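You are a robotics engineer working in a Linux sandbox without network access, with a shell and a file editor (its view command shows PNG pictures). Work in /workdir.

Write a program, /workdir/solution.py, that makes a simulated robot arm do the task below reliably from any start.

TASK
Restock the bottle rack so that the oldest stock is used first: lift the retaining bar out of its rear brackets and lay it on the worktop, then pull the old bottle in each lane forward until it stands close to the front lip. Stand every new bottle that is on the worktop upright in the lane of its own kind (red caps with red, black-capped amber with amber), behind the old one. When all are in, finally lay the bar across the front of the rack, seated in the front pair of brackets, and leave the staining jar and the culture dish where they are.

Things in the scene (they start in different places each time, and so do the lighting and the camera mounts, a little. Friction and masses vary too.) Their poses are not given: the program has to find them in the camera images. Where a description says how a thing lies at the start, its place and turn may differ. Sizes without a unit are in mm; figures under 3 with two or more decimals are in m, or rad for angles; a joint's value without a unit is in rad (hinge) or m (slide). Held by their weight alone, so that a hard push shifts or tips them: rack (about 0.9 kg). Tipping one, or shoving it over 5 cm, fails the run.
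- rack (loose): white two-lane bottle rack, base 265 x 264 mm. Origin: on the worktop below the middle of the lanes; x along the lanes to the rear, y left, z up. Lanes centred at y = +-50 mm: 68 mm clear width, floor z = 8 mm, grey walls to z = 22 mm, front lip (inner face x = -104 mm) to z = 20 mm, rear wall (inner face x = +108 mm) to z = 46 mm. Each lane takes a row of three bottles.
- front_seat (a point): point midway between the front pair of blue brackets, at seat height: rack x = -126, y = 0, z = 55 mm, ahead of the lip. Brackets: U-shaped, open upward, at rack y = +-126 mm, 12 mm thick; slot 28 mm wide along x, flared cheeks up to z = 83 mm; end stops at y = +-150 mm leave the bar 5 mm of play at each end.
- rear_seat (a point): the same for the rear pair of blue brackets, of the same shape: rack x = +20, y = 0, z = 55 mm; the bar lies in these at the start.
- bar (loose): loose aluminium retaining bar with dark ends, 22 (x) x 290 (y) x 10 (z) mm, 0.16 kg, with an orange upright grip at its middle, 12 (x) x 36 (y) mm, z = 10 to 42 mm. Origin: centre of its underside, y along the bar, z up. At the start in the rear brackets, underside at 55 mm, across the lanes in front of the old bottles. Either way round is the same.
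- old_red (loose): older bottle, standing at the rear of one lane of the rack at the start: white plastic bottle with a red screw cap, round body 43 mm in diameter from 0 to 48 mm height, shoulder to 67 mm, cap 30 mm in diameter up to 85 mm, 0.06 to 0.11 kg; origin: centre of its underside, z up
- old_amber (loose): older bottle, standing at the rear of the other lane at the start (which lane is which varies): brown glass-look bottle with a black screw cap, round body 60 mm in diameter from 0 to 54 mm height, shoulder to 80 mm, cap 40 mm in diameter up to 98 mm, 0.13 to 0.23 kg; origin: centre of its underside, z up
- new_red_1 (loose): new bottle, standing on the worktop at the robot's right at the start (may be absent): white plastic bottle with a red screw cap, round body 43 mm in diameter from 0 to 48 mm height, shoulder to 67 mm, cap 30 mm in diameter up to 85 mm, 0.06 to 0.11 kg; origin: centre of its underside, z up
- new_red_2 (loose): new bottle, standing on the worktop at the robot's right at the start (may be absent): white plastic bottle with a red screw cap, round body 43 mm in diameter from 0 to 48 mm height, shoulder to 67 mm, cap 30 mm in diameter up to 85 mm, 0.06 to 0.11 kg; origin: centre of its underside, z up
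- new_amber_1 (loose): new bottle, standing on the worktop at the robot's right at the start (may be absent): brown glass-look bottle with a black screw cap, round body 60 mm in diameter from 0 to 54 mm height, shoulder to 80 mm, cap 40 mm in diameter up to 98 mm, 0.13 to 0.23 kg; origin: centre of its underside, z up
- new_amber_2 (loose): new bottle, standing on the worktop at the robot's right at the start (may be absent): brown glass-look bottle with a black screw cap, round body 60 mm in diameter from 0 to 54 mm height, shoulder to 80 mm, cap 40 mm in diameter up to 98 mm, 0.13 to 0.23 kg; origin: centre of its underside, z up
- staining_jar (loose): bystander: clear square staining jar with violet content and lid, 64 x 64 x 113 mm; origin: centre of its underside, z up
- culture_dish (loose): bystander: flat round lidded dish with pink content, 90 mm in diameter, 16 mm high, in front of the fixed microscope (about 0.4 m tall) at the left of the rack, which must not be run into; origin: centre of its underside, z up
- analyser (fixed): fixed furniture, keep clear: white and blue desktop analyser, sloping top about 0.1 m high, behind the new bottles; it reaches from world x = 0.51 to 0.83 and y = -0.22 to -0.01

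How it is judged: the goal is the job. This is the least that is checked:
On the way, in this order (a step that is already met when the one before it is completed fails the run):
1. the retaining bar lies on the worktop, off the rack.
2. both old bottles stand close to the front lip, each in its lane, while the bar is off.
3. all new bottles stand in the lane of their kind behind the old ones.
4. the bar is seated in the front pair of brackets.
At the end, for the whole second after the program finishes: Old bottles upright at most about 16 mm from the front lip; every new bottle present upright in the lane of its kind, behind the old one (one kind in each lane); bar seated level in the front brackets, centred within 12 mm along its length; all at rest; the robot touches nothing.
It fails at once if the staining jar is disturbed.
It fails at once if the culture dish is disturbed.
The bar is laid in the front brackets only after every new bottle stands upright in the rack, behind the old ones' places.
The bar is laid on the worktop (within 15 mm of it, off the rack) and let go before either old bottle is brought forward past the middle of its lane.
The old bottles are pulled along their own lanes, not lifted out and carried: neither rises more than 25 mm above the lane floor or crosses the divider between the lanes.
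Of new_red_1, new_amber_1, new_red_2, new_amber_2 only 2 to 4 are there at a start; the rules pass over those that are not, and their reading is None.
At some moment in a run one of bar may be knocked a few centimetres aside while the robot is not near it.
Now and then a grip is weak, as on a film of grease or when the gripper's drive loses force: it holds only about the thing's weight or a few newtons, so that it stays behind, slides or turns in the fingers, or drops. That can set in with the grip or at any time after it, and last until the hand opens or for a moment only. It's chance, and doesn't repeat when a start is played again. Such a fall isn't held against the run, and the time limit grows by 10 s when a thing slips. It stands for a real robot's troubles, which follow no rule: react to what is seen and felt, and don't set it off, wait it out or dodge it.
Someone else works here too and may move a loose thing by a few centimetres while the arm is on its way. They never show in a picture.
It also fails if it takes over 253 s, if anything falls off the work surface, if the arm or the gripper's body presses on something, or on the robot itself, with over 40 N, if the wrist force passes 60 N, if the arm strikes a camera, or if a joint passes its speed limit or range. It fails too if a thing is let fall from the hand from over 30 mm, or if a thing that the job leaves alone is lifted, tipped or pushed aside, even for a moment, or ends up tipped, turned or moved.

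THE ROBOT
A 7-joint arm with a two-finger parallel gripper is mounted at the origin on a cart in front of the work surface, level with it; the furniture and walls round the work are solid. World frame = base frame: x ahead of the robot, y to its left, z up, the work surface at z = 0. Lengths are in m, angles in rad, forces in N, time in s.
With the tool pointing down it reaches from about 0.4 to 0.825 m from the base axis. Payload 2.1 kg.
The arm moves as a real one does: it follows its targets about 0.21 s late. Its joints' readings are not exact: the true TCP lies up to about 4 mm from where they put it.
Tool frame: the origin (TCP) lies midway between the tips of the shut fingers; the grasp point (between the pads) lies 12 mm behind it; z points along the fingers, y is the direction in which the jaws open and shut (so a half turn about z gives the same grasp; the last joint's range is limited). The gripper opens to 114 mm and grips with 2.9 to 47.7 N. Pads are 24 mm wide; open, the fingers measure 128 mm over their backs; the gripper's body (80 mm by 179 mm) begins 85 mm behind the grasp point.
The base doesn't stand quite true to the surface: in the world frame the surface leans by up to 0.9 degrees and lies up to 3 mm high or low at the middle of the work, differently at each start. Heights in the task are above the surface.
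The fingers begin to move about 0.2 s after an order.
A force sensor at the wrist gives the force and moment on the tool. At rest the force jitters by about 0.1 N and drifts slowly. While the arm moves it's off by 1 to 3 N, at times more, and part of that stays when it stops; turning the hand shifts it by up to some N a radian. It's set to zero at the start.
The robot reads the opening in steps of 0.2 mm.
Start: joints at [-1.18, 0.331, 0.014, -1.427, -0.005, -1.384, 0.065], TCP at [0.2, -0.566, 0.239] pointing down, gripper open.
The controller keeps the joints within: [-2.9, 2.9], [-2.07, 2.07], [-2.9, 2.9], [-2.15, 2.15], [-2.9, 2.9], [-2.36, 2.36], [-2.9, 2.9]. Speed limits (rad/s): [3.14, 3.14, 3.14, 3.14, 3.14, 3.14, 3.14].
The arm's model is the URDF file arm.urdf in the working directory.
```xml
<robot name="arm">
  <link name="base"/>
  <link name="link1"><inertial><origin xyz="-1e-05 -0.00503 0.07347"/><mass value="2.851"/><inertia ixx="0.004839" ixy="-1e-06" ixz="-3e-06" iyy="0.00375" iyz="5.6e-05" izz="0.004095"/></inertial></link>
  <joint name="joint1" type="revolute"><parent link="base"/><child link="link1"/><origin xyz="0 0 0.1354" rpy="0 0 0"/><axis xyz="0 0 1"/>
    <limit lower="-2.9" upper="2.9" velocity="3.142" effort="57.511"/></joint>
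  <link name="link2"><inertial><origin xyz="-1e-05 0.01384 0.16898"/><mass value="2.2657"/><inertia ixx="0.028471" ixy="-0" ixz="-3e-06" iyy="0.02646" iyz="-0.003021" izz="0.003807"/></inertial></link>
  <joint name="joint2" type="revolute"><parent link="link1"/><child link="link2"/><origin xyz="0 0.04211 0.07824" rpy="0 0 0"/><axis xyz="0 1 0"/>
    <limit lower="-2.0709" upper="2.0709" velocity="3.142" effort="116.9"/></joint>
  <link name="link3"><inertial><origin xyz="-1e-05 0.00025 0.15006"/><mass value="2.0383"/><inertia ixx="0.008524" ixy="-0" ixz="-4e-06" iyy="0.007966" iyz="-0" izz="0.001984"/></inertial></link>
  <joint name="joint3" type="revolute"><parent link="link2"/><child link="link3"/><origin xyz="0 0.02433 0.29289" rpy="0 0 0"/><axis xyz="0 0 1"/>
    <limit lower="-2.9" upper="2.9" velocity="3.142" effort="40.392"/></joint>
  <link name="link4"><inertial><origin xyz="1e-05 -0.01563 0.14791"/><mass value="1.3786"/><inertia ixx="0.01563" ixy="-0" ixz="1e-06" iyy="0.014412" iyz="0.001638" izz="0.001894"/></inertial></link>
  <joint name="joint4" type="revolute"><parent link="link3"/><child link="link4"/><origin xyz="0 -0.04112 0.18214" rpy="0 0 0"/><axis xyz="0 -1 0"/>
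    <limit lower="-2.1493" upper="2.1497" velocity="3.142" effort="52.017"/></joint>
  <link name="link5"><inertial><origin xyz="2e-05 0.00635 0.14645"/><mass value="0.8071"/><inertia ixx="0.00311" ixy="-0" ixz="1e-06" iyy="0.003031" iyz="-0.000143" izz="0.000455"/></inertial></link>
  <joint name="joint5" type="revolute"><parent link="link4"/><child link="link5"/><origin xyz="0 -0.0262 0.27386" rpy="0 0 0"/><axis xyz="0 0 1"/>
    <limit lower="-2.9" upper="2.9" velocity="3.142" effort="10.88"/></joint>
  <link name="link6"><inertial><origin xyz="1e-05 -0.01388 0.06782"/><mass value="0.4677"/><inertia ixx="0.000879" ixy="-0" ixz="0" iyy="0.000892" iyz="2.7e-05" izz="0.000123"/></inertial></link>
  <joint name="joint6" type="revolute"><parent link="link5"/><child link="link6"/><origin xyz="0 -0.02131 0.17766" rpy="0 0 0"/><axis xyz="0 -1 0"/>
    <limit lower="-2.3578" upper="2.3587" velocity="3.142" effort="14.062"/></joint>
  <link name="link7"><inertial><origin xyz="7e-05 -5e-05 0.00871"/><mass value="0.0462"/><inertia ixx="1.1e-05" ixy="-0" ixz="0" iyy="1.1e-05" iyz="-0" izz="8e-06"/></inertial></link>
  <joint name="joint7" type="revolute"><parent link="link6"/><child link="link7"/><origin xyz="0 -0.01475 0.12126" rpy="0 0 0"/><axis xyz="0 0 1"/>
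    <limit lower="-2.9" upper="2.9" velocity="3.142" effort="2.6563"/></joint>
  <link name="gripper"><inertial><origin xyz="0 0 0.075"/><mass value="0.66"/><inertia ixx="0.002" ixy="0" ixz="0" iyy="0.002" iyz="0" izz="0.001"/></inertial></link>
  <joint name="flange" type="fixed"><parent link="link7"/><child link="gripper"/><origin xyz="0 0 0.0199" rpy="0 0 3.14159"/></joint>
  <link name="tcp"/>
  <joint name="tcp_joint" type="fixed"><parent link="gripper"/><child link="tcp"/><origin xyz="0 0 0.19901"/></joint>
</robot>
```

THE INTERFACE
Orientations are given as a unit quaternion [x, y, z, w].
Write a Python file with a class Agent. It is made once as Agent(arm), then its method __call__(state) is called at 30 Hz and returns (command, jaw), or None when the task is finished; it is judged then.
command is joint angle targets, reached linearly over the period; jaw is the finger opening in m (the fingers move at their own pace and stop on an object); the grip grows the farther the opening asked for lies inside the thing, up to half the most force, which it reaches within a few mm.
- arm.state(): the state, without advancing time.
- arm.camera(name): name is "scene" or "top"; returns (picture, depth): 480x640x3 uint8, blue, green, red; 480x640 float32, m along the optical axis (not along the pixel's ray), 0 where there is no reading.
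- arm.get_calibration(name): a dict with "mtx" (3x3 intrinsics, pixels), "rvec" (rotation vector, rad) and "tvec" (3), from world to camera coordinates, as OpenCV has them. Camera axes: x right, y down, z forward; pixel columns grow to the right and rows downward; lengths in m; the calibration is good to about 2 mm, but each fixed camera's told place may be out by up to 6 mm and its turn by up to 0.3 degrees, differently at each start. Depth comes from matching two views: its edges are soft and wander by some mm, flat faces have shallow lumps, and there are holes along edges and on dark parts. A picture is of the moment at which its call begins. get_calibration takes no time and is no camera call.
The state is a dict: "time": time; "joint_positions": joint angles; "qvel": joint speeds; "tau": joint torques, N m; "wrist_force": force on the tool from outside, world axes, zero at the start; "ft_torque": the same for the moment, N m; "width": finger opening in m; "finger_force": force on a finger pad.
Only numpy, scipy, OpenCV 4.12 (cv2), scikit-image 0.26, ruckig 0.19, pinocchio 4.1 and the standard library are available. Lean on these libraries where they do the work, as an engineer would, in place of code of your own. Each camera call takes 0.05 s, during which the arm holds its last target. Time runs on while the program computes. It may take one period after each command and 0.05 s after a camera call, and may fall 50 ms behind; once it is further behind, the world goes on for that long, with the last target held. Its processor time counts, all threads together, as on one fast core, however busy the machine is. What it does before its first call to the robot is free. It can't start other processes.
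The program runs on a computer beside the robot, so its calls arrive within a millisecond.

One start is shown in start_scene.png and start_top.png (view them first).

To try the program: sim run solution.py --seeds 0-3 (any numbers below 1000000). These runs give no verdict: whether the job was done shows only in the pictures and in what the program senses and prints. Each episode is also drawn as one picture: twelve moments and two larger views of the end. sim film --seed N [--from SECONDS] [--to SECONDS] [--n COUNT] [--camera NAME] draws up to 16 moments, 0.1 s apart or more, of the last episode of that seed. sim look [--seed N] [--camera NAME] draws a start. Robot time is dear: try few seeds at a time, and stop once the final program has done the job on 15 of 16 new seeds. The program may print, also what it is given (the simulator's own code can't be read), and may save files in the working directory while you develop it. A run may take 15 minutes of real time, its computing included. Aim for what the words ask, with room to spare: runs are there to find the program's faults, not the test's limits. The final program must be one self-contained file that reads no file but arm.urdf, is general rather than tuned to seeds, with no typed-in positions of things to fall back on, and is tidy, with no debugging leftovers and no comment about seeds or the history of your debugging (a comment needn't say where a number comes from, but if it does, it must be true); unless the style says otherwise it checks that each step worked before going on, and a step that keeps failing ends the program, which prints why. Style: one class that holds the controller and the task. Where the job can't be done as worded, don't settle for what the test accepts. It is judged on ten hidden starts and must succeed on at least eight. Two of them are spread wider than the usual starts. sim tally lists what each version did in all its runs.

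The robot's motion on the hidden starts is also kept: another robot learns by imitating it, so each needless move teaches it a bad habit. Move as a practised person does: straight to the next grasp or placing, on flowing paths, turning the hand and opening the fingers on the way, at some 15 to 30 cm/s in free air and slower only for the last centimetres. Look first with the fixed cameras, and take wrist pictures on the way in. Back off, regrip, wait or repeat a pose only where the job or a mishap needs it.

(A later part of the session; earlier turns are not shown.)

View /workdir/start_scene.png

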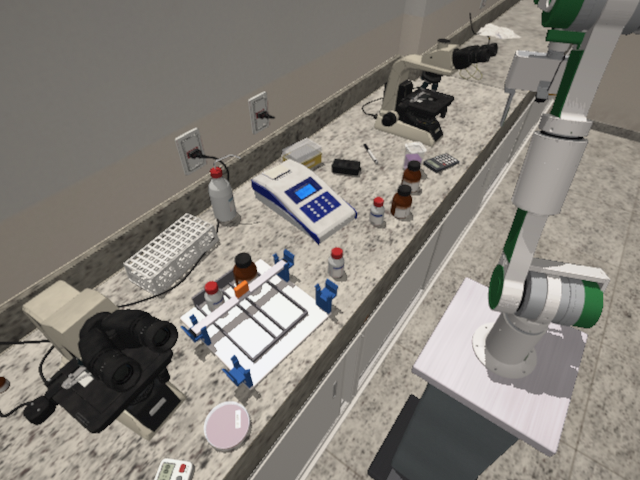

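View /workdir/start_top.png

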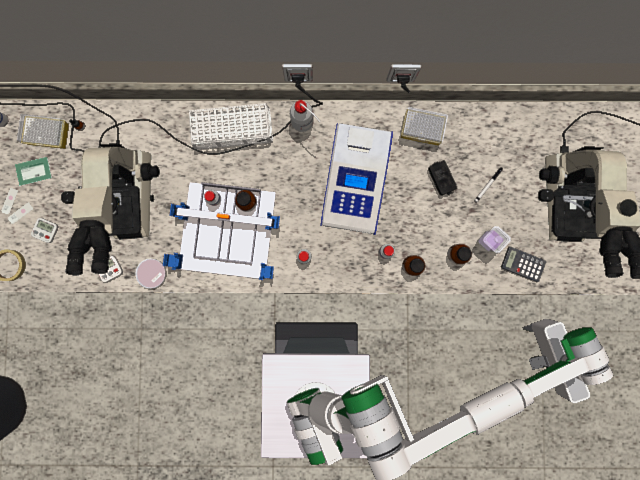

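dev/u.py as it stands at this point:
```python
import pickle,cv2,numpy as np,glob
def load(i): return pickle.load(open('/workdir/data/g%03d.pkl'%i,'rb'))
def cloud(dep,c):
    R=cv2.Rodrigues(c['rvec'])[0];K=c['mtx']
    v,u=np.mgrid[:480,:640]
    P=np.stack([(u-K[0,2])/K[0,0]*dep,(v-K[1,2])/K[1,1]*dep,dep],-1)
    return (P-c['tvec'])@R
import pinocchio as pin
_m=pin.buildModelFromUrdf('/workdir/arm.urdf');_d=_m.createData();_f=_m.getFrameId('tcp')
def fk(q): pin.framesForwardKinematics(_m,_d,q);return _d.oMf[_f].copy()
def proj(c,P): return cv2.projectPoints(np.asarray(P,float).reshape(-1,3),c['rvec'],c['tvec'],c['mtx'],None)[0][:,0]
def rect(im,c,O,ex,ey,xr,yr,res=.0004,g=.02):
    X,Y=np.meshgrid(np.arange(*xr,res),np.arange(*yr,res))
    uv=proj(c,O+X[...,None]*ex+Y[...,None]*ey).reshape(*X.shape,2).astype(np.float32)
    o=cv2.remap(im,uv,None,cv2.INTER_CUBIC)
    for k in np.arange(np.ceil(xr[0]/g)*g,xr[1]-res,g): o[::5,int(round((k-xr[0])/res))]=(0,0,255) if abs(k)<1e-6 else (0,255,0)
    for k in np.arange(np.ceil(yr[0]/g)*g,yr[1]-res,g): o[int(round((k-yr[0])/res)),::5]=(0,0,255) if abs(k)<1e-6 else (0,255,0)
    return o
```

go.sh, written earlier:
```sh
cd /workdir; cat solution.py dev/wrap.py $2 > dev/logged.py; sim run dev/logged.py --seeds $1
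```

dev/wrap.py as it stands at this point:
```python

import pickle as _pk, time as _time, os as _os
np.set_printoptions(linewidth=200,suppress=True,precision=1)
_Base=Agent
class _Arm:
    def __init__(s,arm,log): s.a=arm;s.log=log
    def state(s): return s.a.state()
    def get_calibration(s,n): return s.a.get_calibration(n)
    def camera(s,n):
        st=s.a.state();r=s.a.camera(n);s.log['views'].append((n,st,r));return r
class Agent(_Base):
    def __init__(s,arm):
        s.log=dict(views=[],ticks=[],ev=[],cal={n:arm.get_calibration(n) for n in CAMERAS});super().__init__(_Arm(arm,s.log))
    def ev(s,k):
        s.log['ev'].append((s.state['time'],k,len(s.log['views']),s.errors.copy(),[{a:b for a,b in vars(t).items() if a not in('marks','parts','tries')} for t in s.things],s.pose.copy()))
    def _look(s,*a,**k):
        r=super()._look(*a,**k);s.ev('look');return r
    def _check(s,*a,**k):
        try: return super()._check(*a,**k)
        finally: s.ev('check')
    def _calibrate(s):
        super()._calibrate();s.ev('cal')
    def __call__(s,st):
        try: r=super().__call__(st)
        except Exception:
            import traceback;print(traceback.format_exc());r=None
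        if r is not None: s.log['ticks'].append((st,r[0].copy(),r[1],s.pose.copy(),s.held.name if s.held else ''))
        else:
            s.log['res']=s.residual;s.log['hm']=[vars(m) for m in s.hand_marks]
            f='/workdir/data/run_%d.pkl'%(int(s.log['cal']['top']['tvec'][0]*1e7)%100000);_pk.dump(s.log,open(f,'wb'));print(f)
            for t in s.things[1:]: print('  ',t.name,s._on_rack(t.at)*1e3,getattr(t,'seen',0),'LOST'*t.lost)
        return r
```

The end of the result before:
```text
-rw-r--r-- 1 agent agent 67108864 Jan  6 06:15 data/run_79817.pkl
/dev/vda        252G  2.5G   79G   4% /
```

```bash
cd /workdir; rm data/run_*; python3 - <<'E'
s=open('dev/wrap.py').read()
s=s.replace("_pk.dump(s.log,open(f,'wb'));print(f)","V=s.log.pop('views');s.log['nv']=len(V);_pk.dump(s.log,open(f,'wb'));print(f)\n            for i in range(0,len(V),25): _pk.dump(V[i:i+25],open(f+'.%d'%(i//25),'wb'))")
open('dev/wrap.py','w').write(s)
E
cat >> dev/u.py <<'E'
def run(i):
    f='/workdir/data/run_%s.pkl'%i;L=pickle.load(open(f,'rb'));L['views']=[]
    for k in range((L['nv']+24)//25): L['views']+=pickle.load(open(f+'.%d'%k,'rb'))
    return L
E
time bash dev/go.sh 1-4
```

```text
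seed 1: ran (61.24 s, 1.41 s of it while the program computed)
  peaks (forces smoothed over 0.04 s; joint_speed as a share of its limit): {'wrist_N': 6.65, 'joint_speed': 0.63}; upsets: ['bar knocked at 35.9 s']
  printed:
    Done: the rack is restocked and the bar is seated in front.
    /workdir/data/run_27927.pkl
       bar [-125.4   -0.    55. ] True 
       new red bottle [60.9 52.6  8. ] True 
       new red bottle [-7.1 51.7  8. ] True 
       old red bottle [-76.6  53.    8. ] True 
       new amber bottle [  3.1 -46.7   8. ] True 
       new amber bottle [ 68.1 -47.1   8. ] True 
       old amber bottle [-64.8 -46.1   8. ] True 
seed 2: ran (45.09 s, 1.11 s of it while the program computed)
  peaks (forces smoothed over 0.04 s; joint_speed as a share of its limit): {'wrist_N': 6.15, 'joint_speed': 0.58}; upsets: ['new_red_1 was moved 19 mm at 2.5 s']
  printed:
    43.7 s, bar: it slipped from the fingers
    Stopped: mishap
    /workdir/data/run_31362.pkl
       bar [174.8 122.3   0. ] True 
       new red bottle [ 58.7 -47.1   8. ] True 
       new red bottle [ -8.2 -46.9   8. ] True 
       old red bottle [-76.7 -46.7   8. ] True 
       new amber bottle [-4.3 55.   8. ] True 
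       old amber bottle [-70.2  54.7   8. ] True 
seed 3: ran (41.85 s, 0.95 s of it while the program computed)
  peaks (forces smoothed over 0.04 s; joint_speed as a share of its limit): {'wrist_N': 5.3, 'joint_speed': 0.65}; upsets: ['new_red_1 was moved 25 mm at 1.6 s', 'bar knocked at 35.1 s']
  printed:
    40.5 s, new amber bottle: it slipped from the fingers
    Stopped: mishap
    /workdir/data/run_9735.pkl
       bar [  -2.  -233.7    0. ] True 
       new red bottle [ -9.1 -49.9   8. ] True 
       old red bottle [-77.5 -49.9   8. ] True 
       new amber bottle [-164.2 -597.6    0. ] True 
       new amber bottle [ 0.4 50.1  8. ] True 
       old amber bottle [-68.2  49.9   8. ] True 
seed 4: ran (5.14 s, 0.19 s of it while the program computed)
  peaks (forces smoothed over 0.04 s; joint_speed as a share of its limit): {'wrist_N': 1.48, 'joint_speed': 0.24}
  printed:
    3.8 s, bar: it is no longer in sight
    Stopped: mishap
    /workdir/data/run_48499.pkl
       bar [21.5  0.  55. ] 0 
       new red bottle [-134.2 -415.9    0. ] 0 
       old red bottle [73.  50.9  8. ] 0 
       new amber bottle [-142.  -304.4    0. ] 0 
       old amber bottle [ 70.  -48.1   8. ] 0 
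seed 1 drawn, picture: /workdir/pics/film_18_1.png
seed 2 drawn, picture: /workdir/pics/film_18_2.png
seed 3 drawn, picture: /workdir/pics/film_18_3.png
seed 4 drawn, picture: /workdir/pics/film_18_4.png
4 run

real	2m54.979s
user	0m0.036s
sys	0m0.019s
```

```bash
cd /workdir; cat > dev/tr.py <<'E'
import sys
from u import *
np.set_printoptions(linewidth=200,suppress=True,precision=1)
L=pickle.load(open('/workdir/data/run_%s.pkl'%sys.argv[1],'rb'));a,b=map(float,sys.argv[2:4]);n=int(sys.argv[4]) if len(sys.argv)>4 else 1
prev=None
for st,q,j,p,h in L['ticks'][::n]:
    if a<=st['time']<=b:
        P=fk(st['joint_positions']).translation
        v=0 if prev is None else np.linalg.norm(P-prev[0])/(st['time']-prev[1]);prev=P,st['time']
        print('%.2f'%st['time'],'cmd',p[:3]*1e3,'tcp',P*1e3,'v %3.0f'%(v*1e3),'F',st['wrist_force'],'M',st['ft_torque']*100,'w %.1f/%.1f ff %.1f'%(st['width']*1e3,j*1e3,st['finger_force']),h[:9])
E
python3 dev/tr.py 31362 41.3 44 1; echo; python3 dev/tr.py 9735 38.5 41 1
cat > dev/ev.py <<'E'
import sys
from u import *
np.set_printoptions(linewidth=250,suppress=True,precision=1)
L=pickle.load(open('/workdir/data/run_%s.pkl'%sys.argv[1],'rb'))
for t,k,nv,e,T,p in L['ev']:
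    if k=='cal':
        if len(sys.argv)>2: print('%.1f'%t,k,nv,e*1e3)
    else:
        r=T[0];c,s=np.cos(r['yaw']),np.sin(r['yaw']);R=np.array([[c,-s,0],[s,c,0],[0,0,1]])
        print('%.1f'%t,k,nv,'rack',r['at'][:2]*1e3,'%.2f'%np.degrees(r['yaw']),r.get('seen'),*['| %s %s%s'%(x['name'][:5],((x['at']-r['at'])@R*1e3)[:2],{True:'',None:'?',False:'X'}[x.get('seen',True)]) for x in T[1:]])
print(L['res'][-22-2*len(L['hm']):-22].reshape(-1,2).T*.3,[m['camera'][0] for m in L['hm']])
E
python3 dev/ev.py 31362 1
```

View /workdir/pics/film_18_2.png

View /workdir/pics/film_18_3.png

```text
41.33 cmd [671.3 246.5 153. ] tcp [640.8 209.1 142.5] v   0 F [0.5 0.7 0.2] M [-2.1 -2.1  0.5] w 36.1/36.0 ff 0.0 
41.36 cmd [675.3 251.2 153. ] tcp [644.9 213.7 142.5] v 184 F [-0.1  0.  -0.4] M [-2.1 -2.3 -0.3] w 36.1/36.0 ff 0.0 
41.39 cmd [679.4 255.8 153. ] tcp [648.9 218.4 142.6] v 186 F [-1.2 -0.2 -0.5] M [-2.8 -0.3  0.3] w 36.1/36.0 ff 0.0 
41.42 cmd [683.4 260.5 153. ] tcp [652.9 223.2 142.7] v 186 F [-0.3 -0.9 -1.7] M [-0.3  1.5  0.7] w 36.1/36.0 ff 0.0 
41.46 cmd [687.4 265.2 153. ] tcp [656.9 227.8 142.8] v 185 F [ 0.4 -0.4 -1.4] M [-1.  -1.  -0.4] w 36.1/36.0 ff 0.0 
41.49 cmd [691.4 269.9 153. ] tcp [660.9 232.5 142.9] v 184 F [-0.5 -0.3 -0.6] M [-2.2 -1.5  0.5] w 36.1/36.0 ff 0.0 
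41.52 cmd [695.3 274.5 153. ] tcp [665.  237.2 143. ] v 185 F [ 0.7 -2.4 -0.1] M [-0.4 -1.2  1.6] w 36.1/36.0 ff 0.0 
41.56 cmd [699.1 278.9 153. ] tcp [669.  241.8 143.1] v 186 F [-0.2 -3.   1. ] M [-2.  -0.3  0.5] w 36.1/36.0 ff 0.0 
41.64 cmd [702.6 282.9 153. ] tcp [679.3 253.6 143.1] v 187 F [ 0.8 -0.1 -0.4] M [ 0.6 -0.5 -1. ] w 36.1/36.0 ff 0.0 
41.67 cmd [705.6 286.5 153. ] tcp [683.9 258.2 143. ] v 195 F [-0.2 -1.2 -0.2] M [ 1.1 -1.  -0.1] w 36.1/36.0 ff 0.0 
41.71 cmd [708.2 289.5 153. ] tcp [687.3 261.9 143.1] v 151 F [0.  0.3 0.4] M [ 0.3 -1.6 -0.4] w 36.1/36.0 ff 0.0 
41.74 cmd [710.1 291.7 153. ] tcp [689.7 265.1 143.2] v 119 F [-0.6  0.3 -0.7] M [-1.9  0.1  1.1] w 36.1/36.0 ff 0.0 
41.77 cmd [711.5 293.3 152.7] tcp [692.1 268.3 143.3] v 121 F [-0.4  0.1 -0.9] M [-0.2 -0.   0.4] w 36.1/36.0 ff 0.0 
41.81 cmd [712.3 294.3 152. ] tcp [694.6 271.6 143.3] v 125 F [-0.8 -0.2 -1.3] M [-0.5  0.5  0.3] w 36.1/36.0 ff 0.0 
41.84 cmd [712.8 294.9 150.6] tcp [697.4 275.  143.3] v 129 F [-0.4  0.1 -1.5] M [ 1.4 -1.  -0.4] w 36.1/36.0 ff 0.0 
41.88 cmd [713.  295.1 148.4] tcp [700.3 278.2 143.2] v 130 F [-1.2 -0.2 -0.8] M [-0.9 -0.9 -0.9] w 36.1/36.0 ff 0.0 
41.91 cmd [713.  295.1 145.3] tcp [703.3 281.3 143.1] v 131 F [0.  0.3 0.8] M [ 0.8 -0.1 -0.7] w 36.1/36.0 ff 0.0 
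41.94 cmd [713.  295.1 141.3] tcp [706.1 284.  142.8] v 116 F [1.  0.3 0.1] M [ 5.2 -9.  -0.8] w 36.1/36.0 ff 0.0 
41.98 cmd [713.  295.1 136.4] tcp [707.4 285.8 142.2] v  69 F [-0.6  0.2  0.7] M [ 0.9 -0.7  0.7] w 36.1/36.0 ff 0.0 
42.01 cmd [713.  295.1 130.6] tcp [708.7 287.4 141.3] v  69 F [-0.2 -0.2  0.8] M [ 0.8 -2.3  0.1] w 36.1/36.0 ff 0.0 
42.04 cmd [713.  295.1 124.2] tcp [709.7 288.6 139.9] v  61 F [-0.  -0.1  0.4] M [ 1.9 -2.8 -0. ] w 36.1/36.0 ff 0.0 
42.08 cmd [713.  295.1 117.2] tcp [710.1 289.3 137.8] v  66 F [-1.5  0.3  0.5] M [-1.   0.4  0.2] w 36.1/36.0 ff 0.0 
42.11 cmd [713.  295.1 109.9] tcp [710.7 290.  135.1] v  87 F [-0.6  0.2 -0.1] M [-0.7  0.2  1.4] w 36.1/36.0 ff 0.0 
42.14 cmd [713.  295.1 102.6] tcp [711.3 290.6 132.1] v  93 F [-1.  -0.6 -0.2] M [1.3 1.2 0.9] w 36.1/36.0 ff 0.0 
42.17 cmd [713.  295.1  95.3] tcp [712.1 291.1 128.6] v 109 F [0.3 0.2 0.6] M [-2.6 -0.4  0.7] w 36.1/36.0 ff 0.0 
42.21 cmd [713.  295.1  87.9] tcp [713.  291.6 124.1] v 140 F [ 0.8 -0.6  0.8] M [-0.3 -0.4  1.2] w 36.1/36.0 ff 0.0 
42.24 cmd [713.  295.1  80.6] tcp [713.7 292.1 118.5] v 170 F [ 0.2 -1.1  0.6] M [-0.8  0.4  0.8] w 36.1/36.0 ff 0.0 
42.27 cmd [713.  295.1  73.3] tcp [714.2 292.6 112.1] v 191 F [ 0.4 -1.3  1.3] M [-1.4 -1.8  0.4] w 36.1/36.0 ff 0.0 
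42.31 cmd [713.  295.1  66. ] tcp [714.4 292.8 105.5] v 200 F [ 0.2 -0.6  1.2] M [-1.9  0.   0.9] w 36.1/36.0 ff 0.0 
42.34 cmd [713.  295.1  59. ] tcp [714.4 292.9  98.7] v 202 F [ 0.2 -1.   0.9] M [ 0.2 -0.3  0.3] w 36.1/36.0 ff 0.0 
42.38 cmd [713.  295.1  52.5] tcp [714.4 293.   91.9] v 206 F [ 0.9 -1.5  0.5] M [-2.1  0.  -1.2] w 36.1/36.0 ff 0.0 
42.41 cmd [713.  295.1  46.7] tcp [714.3 293.1  84.9] v 209 F [ 0.  -1.1  0.2] M [0.2 1.  0.3] w 36.1/36.0 ff 0.0 
42.44 cmd [713.  295.1  41.8] tcp [714.2 293.1  77.9] v 210 F [-0.6 -0.6  0.5] M [ 0.1 -0.9  1.5] w 36.1/36.0 ff 0.0 
42.48 cmd [713.  295.1  37.8] tcp [714.  293.2  70.9] v 210 F [-1.4 -0.8 -1. ] M [-1.4 -0.1 -0. ] w 36.1/36.0 ff 0.0 
42.51 cmd [713.  295.1  34.7] tcp [713.9 293.2  64.1] v 206 F [ 0.1 -0.5 -0. ] M [0.2 1.4 1.3] w 36.1/36.0 ff 0.0 
42.54 cmd [713.  295.1  32.4] tcp [713.8 293.2  57.4] v 198 F [ 0.1 -1.   0.5] M [-1.6 -1.7  0.7] w 36.1/36.0 ff 0.0 
42.58 cmd [713.  295.1  31. ] tcp [713.6 293.2  51.2] v 187 F [-0.  -0.4 -0.5] M [-1.   0.2  0.9] w 36.1/36.0 ff 0.0 
42.61 cmd [713.  295.1  30.3] tcp [713.5 293.3  45.5] v 172 F [ 0.1 -1.6 -1.6] M [-2.4 -0.   1.1] w 36.1/36.0 ff 0.0 
42.64 cmd [713.  295.1  30. ] tcp [713.4 293.3  40.3] v 155 F [ 0.  -1.8 -1.2] M [-0.5 -0.4  1.3] w 36.1/36.0 ff 0.0 
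42.67 cmd [713.  295.1  30. ] tcp [713.3 293.3  35.8] v 137 F [-0.5 -1.9 -0.6] M [-0.   1.   0.9] w 36.1/36.0 ff 0.0 
42.71 cmd [713.  295.1  30. ] tcp [713.1 293.3  31.9] v 115 F [-1.  -0.7 -0.5] M [-0.8 -0.3  1. ] w 36.1/36.0 ff 0.0 
42.74 cmd [713.  295.1  30. ] tcp [713.  293.3  28.8] v  93 F [-0.9  0.  -0.4] M [-1.5 -0.2  3.7] w 36.1/7.0 ff 0.0 
42.77 cmd [713.  295.1  30. ] tcp [712.9 293.3  26.4] v  73 F [-0.7 -0.  -0.6] M [-1.2 -0.6  0.6] w 36.1/7.0 ff 0.0 
42.81 cmd [713.  295.1  30. ] tcp [712.8 293.3  24.6] v  55 F [-0.3 -0.4 -0.4] M [-0.1  0.7  1.2] w 36.1/7.0 ff 0.0 
42.84 cmd [713.  295.1  30. ] tcp [712.7 293.3  23.2] v  41 F [-0.2 -0.4  0.1] M [-0.3 -0.3  2. ] w 36.1/7.0 ff 0.0 
42.88 cmd [713.  295.1  30. ] tcp [712.7 293.3  22.2] v  30 F [ 0.3 -0.8  0. ] M [-1.1 -0.1  0.8] w 36.1/7.0 ff 0.0 
42.91 cmd [713.  295.1  30. ] tcp [712.6 293.3  21.4] v  23 F [-0.1 -0.6  0.4] M [-0.9 -1.6  1.5] w 36.1/7.0 ff 0.0 
43.04 cmd [713.  295.1  30. ] tcp [712.6 293.9  19.8] v  13 F [-0.4 -0.6  0.2] M [-0.6  0.8 -0.1] w 27.7/7.0 ff 0.0 
43.08 cmd [713.  295.1  30. ] tcp [712.6 294.   19.6] v   7 F [-0.5 -0.4  0. ] M [-1.1  0.9 -0.5] w 23.5/7.0 ff 0.0 
43.11 cmd [713.  295.1  30. ] tcp [712.6 294.1  19.4] v   6 F [-0.7 -0.4  0.2] M [-2.1 -0.2  0.1] w 19.1/7.0 ff 0.0 
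43.14 cmd [713.  295.1  30. ] tcp [712.6 294.1  19.3] v   5 F [-0.3 -0.5  0.1] M [-2.8 -1.1  2. ] w 14.7/7.0 ff 0.0 
43.17 cmd [713.  295.1  30. ] tcp [712.4 294.1  19.2] v   8 F [-0.9 -0.9 -0.5] M [-7.  10.3 -1.3] w 11.9/7.0 ff 23.9 bar
43.21 cmd [713.  295.1  30.3] tcp [712.6 294.2  19.2] v   7 F [-0.6 -0.4  1.7] M [-0.2  3.5  1.5] w 11.9/7.0 ff 23.8 bar
43.24 cmd [713.  295.1  31. ] tcp [712.6 294.2  19.2] v   0 F [-0.8 -0.5  1. ] M [-1.   8.   1.7] w 11.9/7.0 ff 23.8 bar
43.27 cmd [713.  295.1  32.4] tcp [712.6 294.2  19.2] v   0 F [-0.7 -0.5  0.8] M [-5.2  7.  -0.3] w 11.9/7.0 ff 23.8 bar
43.31 cmd [713.  295.1  34.6] tcp [712.6 294.2  19.2] v   0 F [-0.8 -0.7  0.4] M [-3.1  5.9  2.6] w 11.9/7.0 ff 23.8 bar
43.34 cmd [713.  295.1  37.7] tcp [712.6 294.2  19.2] v   0 F [-0.7 -0.5  0.5] M [-1.5  5.3  2.8] w 11.9/7.0 ff 19.6 bar
43.38 cmd [713.  295.1  41.7] tcp [712.6 294.2  19.2] v   0 F [-0.7 -0.8  0.5] M [-2.8  4.9  0.3] w 11.9/7.0 ff 13.8 bar
43.41 cmd [713.  295.1  46.6] tcp [712.6 294.2  19.2] v   0 F [-0.3 -0.5  0.4] M [-0.3 -2.7  1.7] w 11.9/7.0 ff 12.7 bar
43.44 cmd [713.  295.1  52.4] tcp [712.6 294.2  19.2] v   0 F [-0.2 -0.4  0.3] M [-0.7 -3.8  1.9] w 11.9/7.0 ff 12.5 bar
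43.48 cmd [713.  295.1  58.8] tcp [712.6 294.2  19.2] v   0 F [-0.2 -0.6  0.3] M [-0.6 -2.4  2. ] w 11.9/7.0 ff 12.4 bar
43.51 cmd [713.  295.1  65.8] tcp [712.3 294.2  19.4] v  10 F [ 1.1 -0.1 -1.6] M [  2.8 -21.6   0.2] w 11.9/7.0 ff 12.4 bar
43.54 cmd [713.  295.1  73.1] tcp [710.6 293.6  20.5] v  65 F [-0.3 -0.  -1.6] M [-2.5 -1.7 -0.3] w 11.9/7.0 ff 12.4 bar
43.58 cmd [713.  295.1  80.4] tcp [708.9 293.   23.3] v  98 F [-0.6 -1.1 -1.9] M [-3.1 -1.6  0.6] w 11.9/7.0 ff 12.4 bar
43.61 cmd [713.  295.1  87.8] tcp [707.6 292.7  27.5] v 133 F [-0.4 -1.  -2. ] M [-3.3  9.6  1.7] w 11.9/7.0 ff 12.4 bar
43.64 cmd [713.  295.1  95.1] tcp [708.  292.9  32.8] v 160 F [-0.2 -0.1 -1.3] M [-1.4  6.3  0.6] w 11.9/7.0 ff 12.4 bar
43.67 cmd [713.  295.1 102.4] tcp [709.1 293.3  39.1] v 193 F [-0.7  0.5 -1.2] M [-0.6  0.2  0.4] w 11.7/7.0 ff 12.4 bar
43.71 cmd [713.  295.1 109.8] tcp [710.1 293.6  46.2] v 214 F [-0.2  0.5  1.3] M [-1.8 -1.8  2.2] w 9.6/7.0 ff 0.0 bar

38.50 cmd [ 384.  -311.1  153. ] tcp [ 389.7 -270.5  135.1] v   0 F [-0.4 -0.3  0.9] M [-1.4 -0.2  0.3] w 84.1/84.0 ff 0.0 
38.53 cmd [ 383.  -315.4  153. ] tcp [ 387. -278.  135.] v 238 F [-0.1 -1.3  0.7] M [1.5 0.  0.9] w 84.1/84.0 ff 0.0 
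38.57 cmd [ 382.3 -318.9  153. ] tcp [ 384.6 -284.8  135. ] v 218 F [-0.5 -0.4  0.5] M [-1.3  3.  -1. ] w 84.1/84.0 ff 0.0 
38.60 cmd [ 381.6 -321.5  152.7] tcp [ 382.7 -291.2  135. ] v 198 F [-0.6 -0.8  0.4] M [-1.8  3.   1.1] w 84.1/84.0 ff 0.0 
38.63 cmd [ 381.2 -323.3  152. ] tcp [ 381.3 -296.9  134.9] v 177 F [-0.8 -1.5  0.3] M [-1.3  1.3 -0. ] w 84.1/84.0 ff 0.0 
38.67 cmd [ 380.9 -324.4  150.6] tcp [ 380.2 -302.   134.9] v 157 F [-0.8 -0.5  0. ] M [-1.6  1.8  0.1] w 84.1/84.0 ff 0.0 
38.70 cmd [ 380.7 -324.9  148.4] tcp [ 379.4 -306.5  134.8] v 137 F [-0.2 -0.3  0. ] M [-1.1  2.5 -1.2] w 84.1/84.0 ff 0.0 
38.73 cmd [ 380.6 -325.1  145.3] tcp [ 378.9 -310.5  134.6] v 119 F [-0.7 -0.3 -0.6] M [-1.5  1.2  0.7] w 84.1/84.0 ff 0.0 
38.77 cmd [ 380.6 -325.1  141.3] tcp [ 378.6 -313.8  134.2] v 100 F [-2.  -0.1  0.5] M [-2.7 -1.   1.4] w 84.1/84.0 ff 0.0 
38.80 cmd [ 380.6 -325.1  136.4] tcp [ 378.4 -316.2  133.5] v  77 F [-1.5 -0.6  0.4] M [-2.4  2.3  0.1] w 84.1/84.0 ff 0.0 
38.83 cmd [ 380.6 -325.1  130.6] tcp [ 378.4 -318.2  132.3] v  70 F [-0.6 -0.1 -0.4] M [ 1.5 -2.6 -0.1] w 84.1/84.0 ff 0.0 
38.87 cmd [ 380.6 -325.1  124.2] tcp [ 378.2 -320.1  130.6] v  76 F [-1.1 -0.6  0.6] M [ 0.3 -0.9  1.5] w 84.1/84.0 ff 0.0 
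38.90 cmd [ 380.6 -325.1  117.2] tcp [ 378.  -321.8  128.5] v  81 F [-2.1 -0.   0.2] M [-0.6  1.8  1.2] w 84.1/84.0 ff 0.0 
38.93 cmd [ 380.6 -325.1  109.9] tcp [ 378.1 -323.4  126.3] v  81 F [-2.1 -0.2  0.1] M [ 1.5  0.8 -0.7] w 84.1/84.0 ff 0.0 
38.97 cmd [ 380.6 -325.1  102.6] tcp [ 378.6 -325.1  123.3] v 105 F [-1.3 -0.4  1.2] M [-0.8  0.4  0.1] w 84.1/84.0 ff 0.0 
39.00 cmd [ 380.6 -325.1   95.3] tcp [ 379.7 -326.5  119.2] v 135 F [-1.6 -1.1  1.1] M [-1.3 -0.5 -0.4] w 84.1/84.0 ff 0.0 
39.03 cmd [ 380.6 -325.1   87.9] tcp [ 379.9 -326.9  114.3] v 149 F [-1.1 -0.1  1.1] M [ 1.1  0.6 -0.1] w 84.1/84.0 ff 0.0 
39.07 cmd [ 380.6 -325.1   80.6] tcp [ 379.9 -326.8  108.7] v 167 F [-0.8 -0.2  1.2] M [0.9 0.5 1.2] w 84.1/84.0 ff 0.0 
39.10 cmd [ 380.6 -325.1   73.4] tcp [ 380.1 -326.8  102.7] v 180 F [-0.  -0.2  1.5] M [ 1.5 -0.7 -0.5] w 84.1/84.0 ff 0.0 
39.13 cmd [ 380.6 -325.1   66.6] tcp [ 380.4 -326.7   96.4] v 189 F [ 0.4 -0.3  0.8] M [ 0.6 -0.4  0.8] w 84.1/84.0 ff 0.0 
39.17 cmd [ 380.6 -325.1   60.3] tcp [ 380.7 -326.5   89.9] v 196 F [-0.7 -1.7  0.6] M [ 0.7 -1.1 -0.3] w 84.1/84.0 ff 0.0 
39.20 cmd [ 380.6 -325.1   54.8] tcp [ 381.1 -326.1   83.1] v 203 F [-0.3  0.1  1.3] M [ 4.6 -1.9  0.6] w 84.1/84.0 ff 0.0 
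39.23 cmd [ 380.6 -325.1   50.2] tcp [ 381.2 -326.2   76.3] v 205 F [-0.   1.3 -0.1] M [ 1.4 -1.9 -0.5] w 84.1/84.0 ff 0.0 
39.27 cmd [ 380.6 -325.1   46.5] tcp [ 381.1 -326.3   69.5] v 204 F [ 0.3  0.2 -0.4] M [-0.1  0.8 -0.4] w 84.1/84.0 ff 0.0 
39.30 cmd [ 380.6 -325.1   43.7] tcp [ 381.  -326.2   62.8] v 200 F [-0.8  0.4 -0.6] M [ 1.  -0.9 -0.2] w 84.1/84.0 ff 0.0 
39.33 cmd [ 380.6 -325.1   41.8] tcp [ 381.1 -326.1   56.5] v 191 F [ 0.1 -0.  -0.6] M [ 2.2 -1.1  0.3] w 84.1/84.0 ff 0.0 
39.37 cmd [ 380.6 -325.1   40.7] tcp [ 380.9 -326.    50.5] v 178 F [-1.2  0.3 -0.6] M [ 0.6  1.  -1.1] w 84.1/84.0 ff 0.0 
39.40 cmd [ 380.6 -325.1   40.2] tcp [ 380.8 -326.    45.1] v 162 F [-0.9 -0.3 -0.1] M [ 0.  -0.2 -0.9] w 84.1/84.0 ff 0.0 
39.43 cmd [ 380.6 -325.1   40. ] tcp [ 380.7 -325.9   40.4] v 144 F [-0.2 -1.6 -0.2] M [ 1.8 -0.  -0.9] w 84.1/84.0 ff 0.0 
39.47 cmd [ 380.6 -325.1   40. ] tcp [ 380.6 -325.8   36.2] v 123 F [-0.6  0.7 -1.1] M [ 1.2 -1.  -1.5] w 84.1/84.0 ff 0.0 
39.50 cmd [ 380.6 -325.1   40. ] tcp [ 380.4 -325.7   32.8] v 104 F [-0.6  0.8 -1. ] M [ 2.1  1.2 -0.6] w 84.1/55.0 ff 0.0 
39.53 cmd [ 380.6 -325.1   40. ] tcp [ 380.2 -325.6   29.9] v  85 F [-1.4  0.1 -0.3] M [0.8 0.1 1. ] w 84.1/55.0 ff 0.0 
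39.57 cmd [ 380.6 -325.1   40. ] tcp [ 380.  -325.5   27.7] v  67 F [-0.3 -0.1 -0.2] M [ 0.7 -1.5 -1.6] w 84.1/55.0 ff 0.0 
39.60 cmd [ 380.6 -325.1   40. ] tcp [ 379.8 -325.5   26. ] v  52 F [-0.9  0.  -0.7] M [ 2.1  0.2 -1.3] w 84.1/55.0 ff 0.0 
39.63 cmd [ 380.6 -325.1   40. ] tcp [ 379.6 -325.5   24.7] v  39 F [-0.5  0.4 -0.1] M [ 0.1 -0.9 -0.9] w 84.1/55.0 ff 0.0 
39.67 cmd [ 380.6 -325.1   40. ] tcp [ 379.5 -325.5   23.7] v  29 F [-0.7  0.1 -0.5] M [ 0.4 -0.4 -1.6] w 84.1/55.0 ff 0.0 
39.86 cmd [ 380.6 -325.1   40. ] tcp [ 378.7 -325.6   21.3] v  13 F [-1.  -0.1 -0.2] M [ 0.1 -0.8 -1.2] w 68.3/55.0 ff 0.0 
39.89 cmd [ 380.6 -325.1   40. ] tcp [ 378.6 -325.6   21.1] v   6 F [-1.1  0.   0. ] M [ 0.4 -0.6 -0.6] w 63.8/55.0 ff 0.0 
39.92 cmd [ 380.6 -325.1   40. ] tcp [ 378.7 -325.9   21. ] v  10 F [-1.1 -1.1  0.2] M [-14.6   0.1   0.4] w 59.6/55.0 ff 0.2 
39.96 cmd [ 380.6 -325.1   40. ] tcp [ 378.6 -325.8   21. ] v   3 F [-0.7 -0.2  1.2] M [ 7.9 -7.4 -0.7] w 58.0/55.0 ff 23.8 new amber
39.99 cmd [ 380.6 -325.1   40.3] tcp [ 378.6 -325.8   21. ] v   0 F [-0.9 -0.5  1.5] M [-0.8  2.2  1.1] w 58.0/55.0 ff 23.8 new amber
40.02 cmd [ 380.6 -325.1   41. ] tcp [ 378.6 -325.8   21. ] v   0 F [-0.9 -0.3  1.1] M [ 1.8 -2.2  0.4] w 58.0/55.0 ff 23.8 new amber
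40.06 cmd [ 380.6 -325.1   42.4] tcp [ 378.6 -325.8   21. ] v   0 F [-0.8 -0.3  1.2] M [ 2.4 -1.9  1.1] w 58.0/55.0 ff 23.8 new amber
40.09 cmd [ 380.6 -325.1   44.6] tcp [ 378.6 -325.8   21. ] v   0 F [-0.7 -0.3  1.3] M [ 4.6 -3.1 -0.8] w 58.0/55.0 ff 23.8 new amber
40.12 cmd [ 380.6 -325.1   47.7] tcp [ 378.5 -325.6   21. ] v   9 F [-0.9 -0.   0.8] M [ 9.  -4.1 -0.1] w 58.0/55.0 ff 13.6 new amber
40.16 cmd [ 380.6 -325.1   51.7] tcp [ 378.4 -325.6   21. ] v   3 F [-0.9 -0.4  0. ] M [ 5.9 -0.8 -1.3] w 58.2/55.0 ff 8.4 new amber
40.19 cmd [ 380.6 -325.1   56.6] tcp [ 378.2 -325.6   21. ] v   6 F [-1.  -0.6 -0.2] M [-5.4 -4.7 -0.2] w 58.2/55.0 ff 7.5 new amber
40.23 cmd [ 380.6 -325.1   62.4] tcp [ 377.7 -325.2   21. ] v  19 F [-0.1 -0.1 -1. ] M [-6.3 -9.7 -0.5] w 58.2/55.0 ff 7.3 new amber
40.26 cmd [ 380.6 -325.1   68.8] tcp [ 376.6 -324.3   21.6] v  47 F [-0.8  0.9 -1.2] M [-0.6 -0.8  1. ] w 58.2/55.0 ff 7.3 new amber
40.29 cmd [ 380.6 -325.1   75.8] tcp [ 375.6 -323.6   22.9] v  54 F [-0.3  0.3 -1.7] M [-1.2 -0.3  0.7] w 58.2/55.0 ff 7.2 new amber
40.33 cmd [ 380.6 -325.1   83.1] tcp [ 374.9 -323.1   25.3] v  75 F [-0.5  0.6 -1.9] M [ 1.3 -0.3 -1.1] w 58.0/55.0 ff 7.2 new amber
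40.36 cmd [ 380.6 -325.1   90.4] tcp [ 374.8 -323.1   28.8] v 104 F [-1.  -0.2 -1.7] M [ 0.5 -0.8 -0. ] w 58.0/55.0 ff 7.2 new amber
40.39 cmd [ 380.6 -325.1   97.8] tcp [ 375.1 -323.3   33.2] v 134 F [-0.6  0.3 -1.4] M [ 1.  -0.1  0.2] w 58.0/55.0 ff 7.2 new amber
40.42 cmd [ 380.6 -325.1  105.1] tcp [ 375.6 -323.7   38.4] v 157 F [-0.8  0.5 -1.4] M [-2.5 -1.2 -1.5] w 57.8/55.0 ff 7.2 new amber
40.46 cmd [ 380.6 -325.1  112.4] tcp [ 376.  -324.    44.1] v 171 F [-0.9 -0.2 -1. ] M [-2.6  0.   0. ] w 57.3/55.0 ff 7.2 new amber
0.0 cal 2 [ 1.7  0.1  0.8  0.8 -1.9 -4.9 -1.7 -0.  -0.6  0.7  5.9  1.7 15.9  0.3 -0.1 -0.  -0.  -0.  -0.  -0.  -0.   0. ]
0.0 cal 2 [ 1.7  0.1  1.   0.8 -2.  -5.  -1.8 -0.4 -0.5  0.8  5.8  1.6 16.7 -0.2 -0.1 -0.  -0.   0.   0.   0.  -0.   0. ]
2.0 cal 4 [ 2.2 -0.6  1.1 -0.2 -2.4 -3.2 -1.8 -1.  -0.8 -0.9  5.6  0.4 17.4 -0.3 -1.1  0.3 -0.4  0.2  0.1  0.1 -0.1  0. ]
2.8 cal 6 [ 2.4 -0.5  1.3 -0.  -2.4 -2.6 -2.1 -1.2 -0.6 -0.5  4.8  0.7 17.4 -0.3 -1.3  0.2 -0.5  0.1 -0.2  0.  -0.2 -0. ]
3.6 cal 8 [ 2.3 -0.7  0.8 -0.4 -2.1 -3.9 -2.8 -1.6 -0.1 -0.2  4.3  0.  16.2 -0.2 -1.8  0.6 -0.7  0.4  0.4  0.1 -0.1 -0. ]
3.9 check 9 rack [525.2 195.9] -7.01 None | bar [21.4  2.4] | new r [ -21.  -457.6] | new r [ -35.3 -333.9] | old r [ 73.4 -49.2] | new a [ -39.5 -243.9] | old a [69.5 49.6]
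5.0 cal 11 [ 2.3 -1.   0.7 -0.5 -2.4 -5.  -2.8 -2.2  0.5 -0.   4.5 -0.3 15.5 -0.  -1.8  0.6 -1.3  0.2  0.6 -0.  -0.1 -0. ]
5.0 look 11 rack [525.1 195. ] -7.02 True | bar [21.3  2.6] | new r [ -21.1 -457.3] | new r [ -17.6 -340.7] | old r [ 73.  -49.8] | new a [ -39.2 -243.2] | old a [67.3 51.1]
8.2 cal 13 [ 2.5 -1.3  0.4 -0.2 -2.1 -5.3 -2.5 -2.7  0.9  0.2  5.  -0.2 15.1  0.2 -1.7  0.8 -2.3  0.1  0.6 -0.  -0.1  0. ]
8.2 look 13 rack [524.8 194.8] -6.99 True | bar [173.5 123.2] | new r [ -21.4 -457.3] | new r [ -17.8 -341. ] | old r [ 73.2 -48.9] | new a [ -39.4 -242.7] | old a [71.  49.5]
10.2 check 14 rack [524.8 194.8] -6.99 True | bar [173.5 123.2] | new r [ -21.4 -457.3] | new r [ -17.8 -341. ] | old r [ 73.2 -48.9] | new a [ -39.4 -242.7] | old a [71.  49.5]
11.4 cal 16 [ 2.5 -1.1  0.3 -0.4 -2.2 -5.4 -2.6 -2.7  0.9  0.2  4.7  0.1 14.9  0.2 -1.9  0.8 -2.3 -0.   0.4  0.  -0.1  0. ]
11.4 look 16 rack [524.8 195. ] -6.97 True | bar [176.1 120.2] | new r [ -21.4 -457.4] | new r [ -17.9 -340.8] | old r [ 73.9 -49.1] | new a [ -39.7 -242.9] | old a [71.1 49.5]
13.2 cal 18 [ 2.3 -1.1  0.5 -0.5 -2.5 -5.4 -2.6 -2.9  1.   0.4  4.8  0.2 14.9  0.2 -1.9  0.8 -2.2 -0.1  0.7 -0.  -0.1  0. ]
13.2 look 18 rack [524.8 195. ] -6.98 True | bar [174.9 122. ] | new r [ -21.4 -457.6] | new r [ -17.5 -341.2] | old r [ 73.3 -49.7] | new a [ -39.7 -243.8] | old a [-69.1  49.9]
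14.7 check 19 rack [524.8 195. ] -6.98 True | bar [174.9 122. ] | new r [ -21.4 -457.6] | new r [ -17.5 -341.2] | old r [ 73.3 -49.7] | new a [ -39.7 -243.8] | old a [-69.1  49.9]
15.9 cal 21 [ 2.3 -1.1  0.5 -0.6 -2.6 -5.5 -2.4 -2.8  1.   0.4  4.9  0.2 14.8  0.2 -2.   0.8 -2.2 -0.2  0.6  0.  -0.  -0. ]
15.9 look 21 rack [524.8 195.1] -7.04 True | bar [174.8 122.3] | new r [ -20.8 -457.6] | new r [ -17.4 -341. ] | old r [ 73.4 -49.7] | new a [ -38.9 -244.1] | old a [-72.   54.6]
17.8 cal 23 [ 2.4 -0.8  0.6 -0.9 -2.5 -5.2 -2.5 -3.2  0.9  0.8  4.8  0.3 15.1  0.1 -1.8  1.  -2.2 -0.5  0.7 -0.  -0.  -0. ]
17.8 look 23 rack [524.7 195.3] -7.01 True | bar [174.7 122.2] | new r [ -20.7 -457.8] | new r [ -17.6 -341. ] | old r [-77.4 -50.1] | new a [ -39.2 -243.8] | old a [-71.8  54.4]
19.4 check 24 rack [524.7 195.3] -7.01 True | bar [174.7 122.2] | new r [ -20.7 -457.8] | new r [ -17.6 -341. ] | old r [-77.4 -50.1] | new a [ -39.2 -243.8] | old a [-71.8  54.4]
20.7 cal 26 [ 2.4 -0.8  0.5 -1.  -2.6 -5.4 -2.3 -3.2  0.9  0.7  4.8  0.1 15.2  0.1 -2.   1.  -2.  -0.6  0.5  0.   0.  -0. ]
20.7 look 26 rack [524.6 195.5] -7.06 True | bar [174.8 122.1] | new r [ -20.5 -457.8] | new r [ -17.2 -341.2]? | old r [-76.8 -47.2] | new a [ -38.9 -244. ] | old a [-69.7  52.7]
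24.5 cal 28 [ 2.2 -0.7  0.6 -1.2 -2.9 -5.6 -2.3 -3.4  0.9  0.9  4.8  0.2 15.2  0.1 -2.1  1.  -2.  -0.8  0.5 -0.   0.  -0. ]
24.5 look 28 rack [524.7 194.9] -7.04 True | bar [174.5 122.6] | new r [ -21.  -457.3] | new r [ -17.6 -340.7] | old r [-76.9 -46.8] | new a [ 0.8 50.6] | old a [-71.2  54.4]
26.8 check 29 rack [524.7 194.9] -7.04 True | bar [174.5 122.6] | new r [ -21.  -457.3] | new r [ -17.6 -340.7] | old r [-76.9 -46.8] | new a [ 0.8 50.6] | old a [-71.2  54.4]
28.0 cal 31 [ 2.2 -0.8  0.7 -1.2 -3.1 -5.8 -2.2 -3.4  1.   0.9  4.8  0.  15.2  0.1 -2.4  0.9 -1.8 -0.7  0.4 -0.   0.  -0. ]
28.0 look 31 rack [524.6 195.1] -7.02 True | bar [174.7 122.3] | new r [ -20.4 -456.1] | new r [ -17.5 -341.1] | old r [-76.9 -47.1] | new a [-2.2 53.2] | old a [-68.8  52.9]
31.8 cal 33 [ 2.2 -0.8  0.7 -1.2 -3.  -5.6 -2.1 -3.3  1.   0.8  4.9  0.  15.2  0.1 -2.3  0.9 -1.8 -0.6  0.5 -0.1  0.   0. ]
31.8 look 33 rack [524.6 195.3] -7.03 True | bar [174.8 122.1] | new r [ -20.7 -457.9] | new r [ -6.4 -50.2] | old r [-76.2 -46.7] | new a [-4.  54.6] | old a [-70.2  54.3]
34.1 check 34 rack [524.6 195.3] -7.03 True | bar [174.8 122.1] | new r [ -20.7 -457.9] | new r [ -6.4 -50.2] | old r [-76.2 -46.7] | new a [-4.  54.6] | old a [-70.2  54.3]
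35.5 cal 36 [ 2.3 -0.7  0.6 -1.3 -2.9 -5.5 -2.  -3.1  1.   0.6  5.1  0.1 15.3  0.1 -2.2  0.9 -2.  -0.6  0.6 -0.   0.1  0. ]
35.5 look 36 rack [524.6 195.2] -7.01 True | bar [174.7 122.2] | new r [ -21.  -457.7] | new r [ -8.4 -47.1] | old r [-76.6 -46.9] | new a [-2.2 53.3] | old a [-69.   52.9]
39.7 look 38 rack [524.7 195.2] -7.05 True | bar [174.7 122.3] | new r [ 60.5 -50. ] | new r [ -7.3 -47.1] | old r [-76.6 -46.4] | new a [-4.4 54.9] | old a [-70.2  54.4]
41.6 check 39 rack [524.7 195.2] -7.05 True | bar [174.7 122.3] | new r [ 60.5 -50. ] | new r [ -7.3 -47.1] | old r [-76.6 -46.4] | new a [-4.4 54.9] | old a [-70.2  54.4]
42.9 look 41 rack [524.6 195.1] -7.00 True | bar [174.8 122.3] | new r [ 58.7 -47.1] | new r [ -8.2 -46.9] | old r [-76.7 -46.7] | new a [-4.3 55. ] | old a [-70.2  54.7]
[[ 0.1 -0.1  0.2 -0.5  0.   0.1  0.1  0.1  0.1  0.2  0.3 -0.3  0.2  0.1 -0.2 -0.2 -0.2 -0.4  0.1 -0.2  0.7 -0.2  0.3  0.  -0.2]
 [ 0.  -0.  -0.1 -0.1 -0.1 -0.3 -0.1 -0.  -0.2 -0.2  0.   0.1  0.1 -0.1  0.1  4.5  0.1  0.3  0.4  0.2  0.1  0.1 -0.2  0.2  0.1]] ['t', 't', 's', 't', 's', 't', 's', 't', 's', 't', 's', 's', 't', 's', 's', 't', 's', 's', 't', 's', 't', 's', 's', 't', 's']
```

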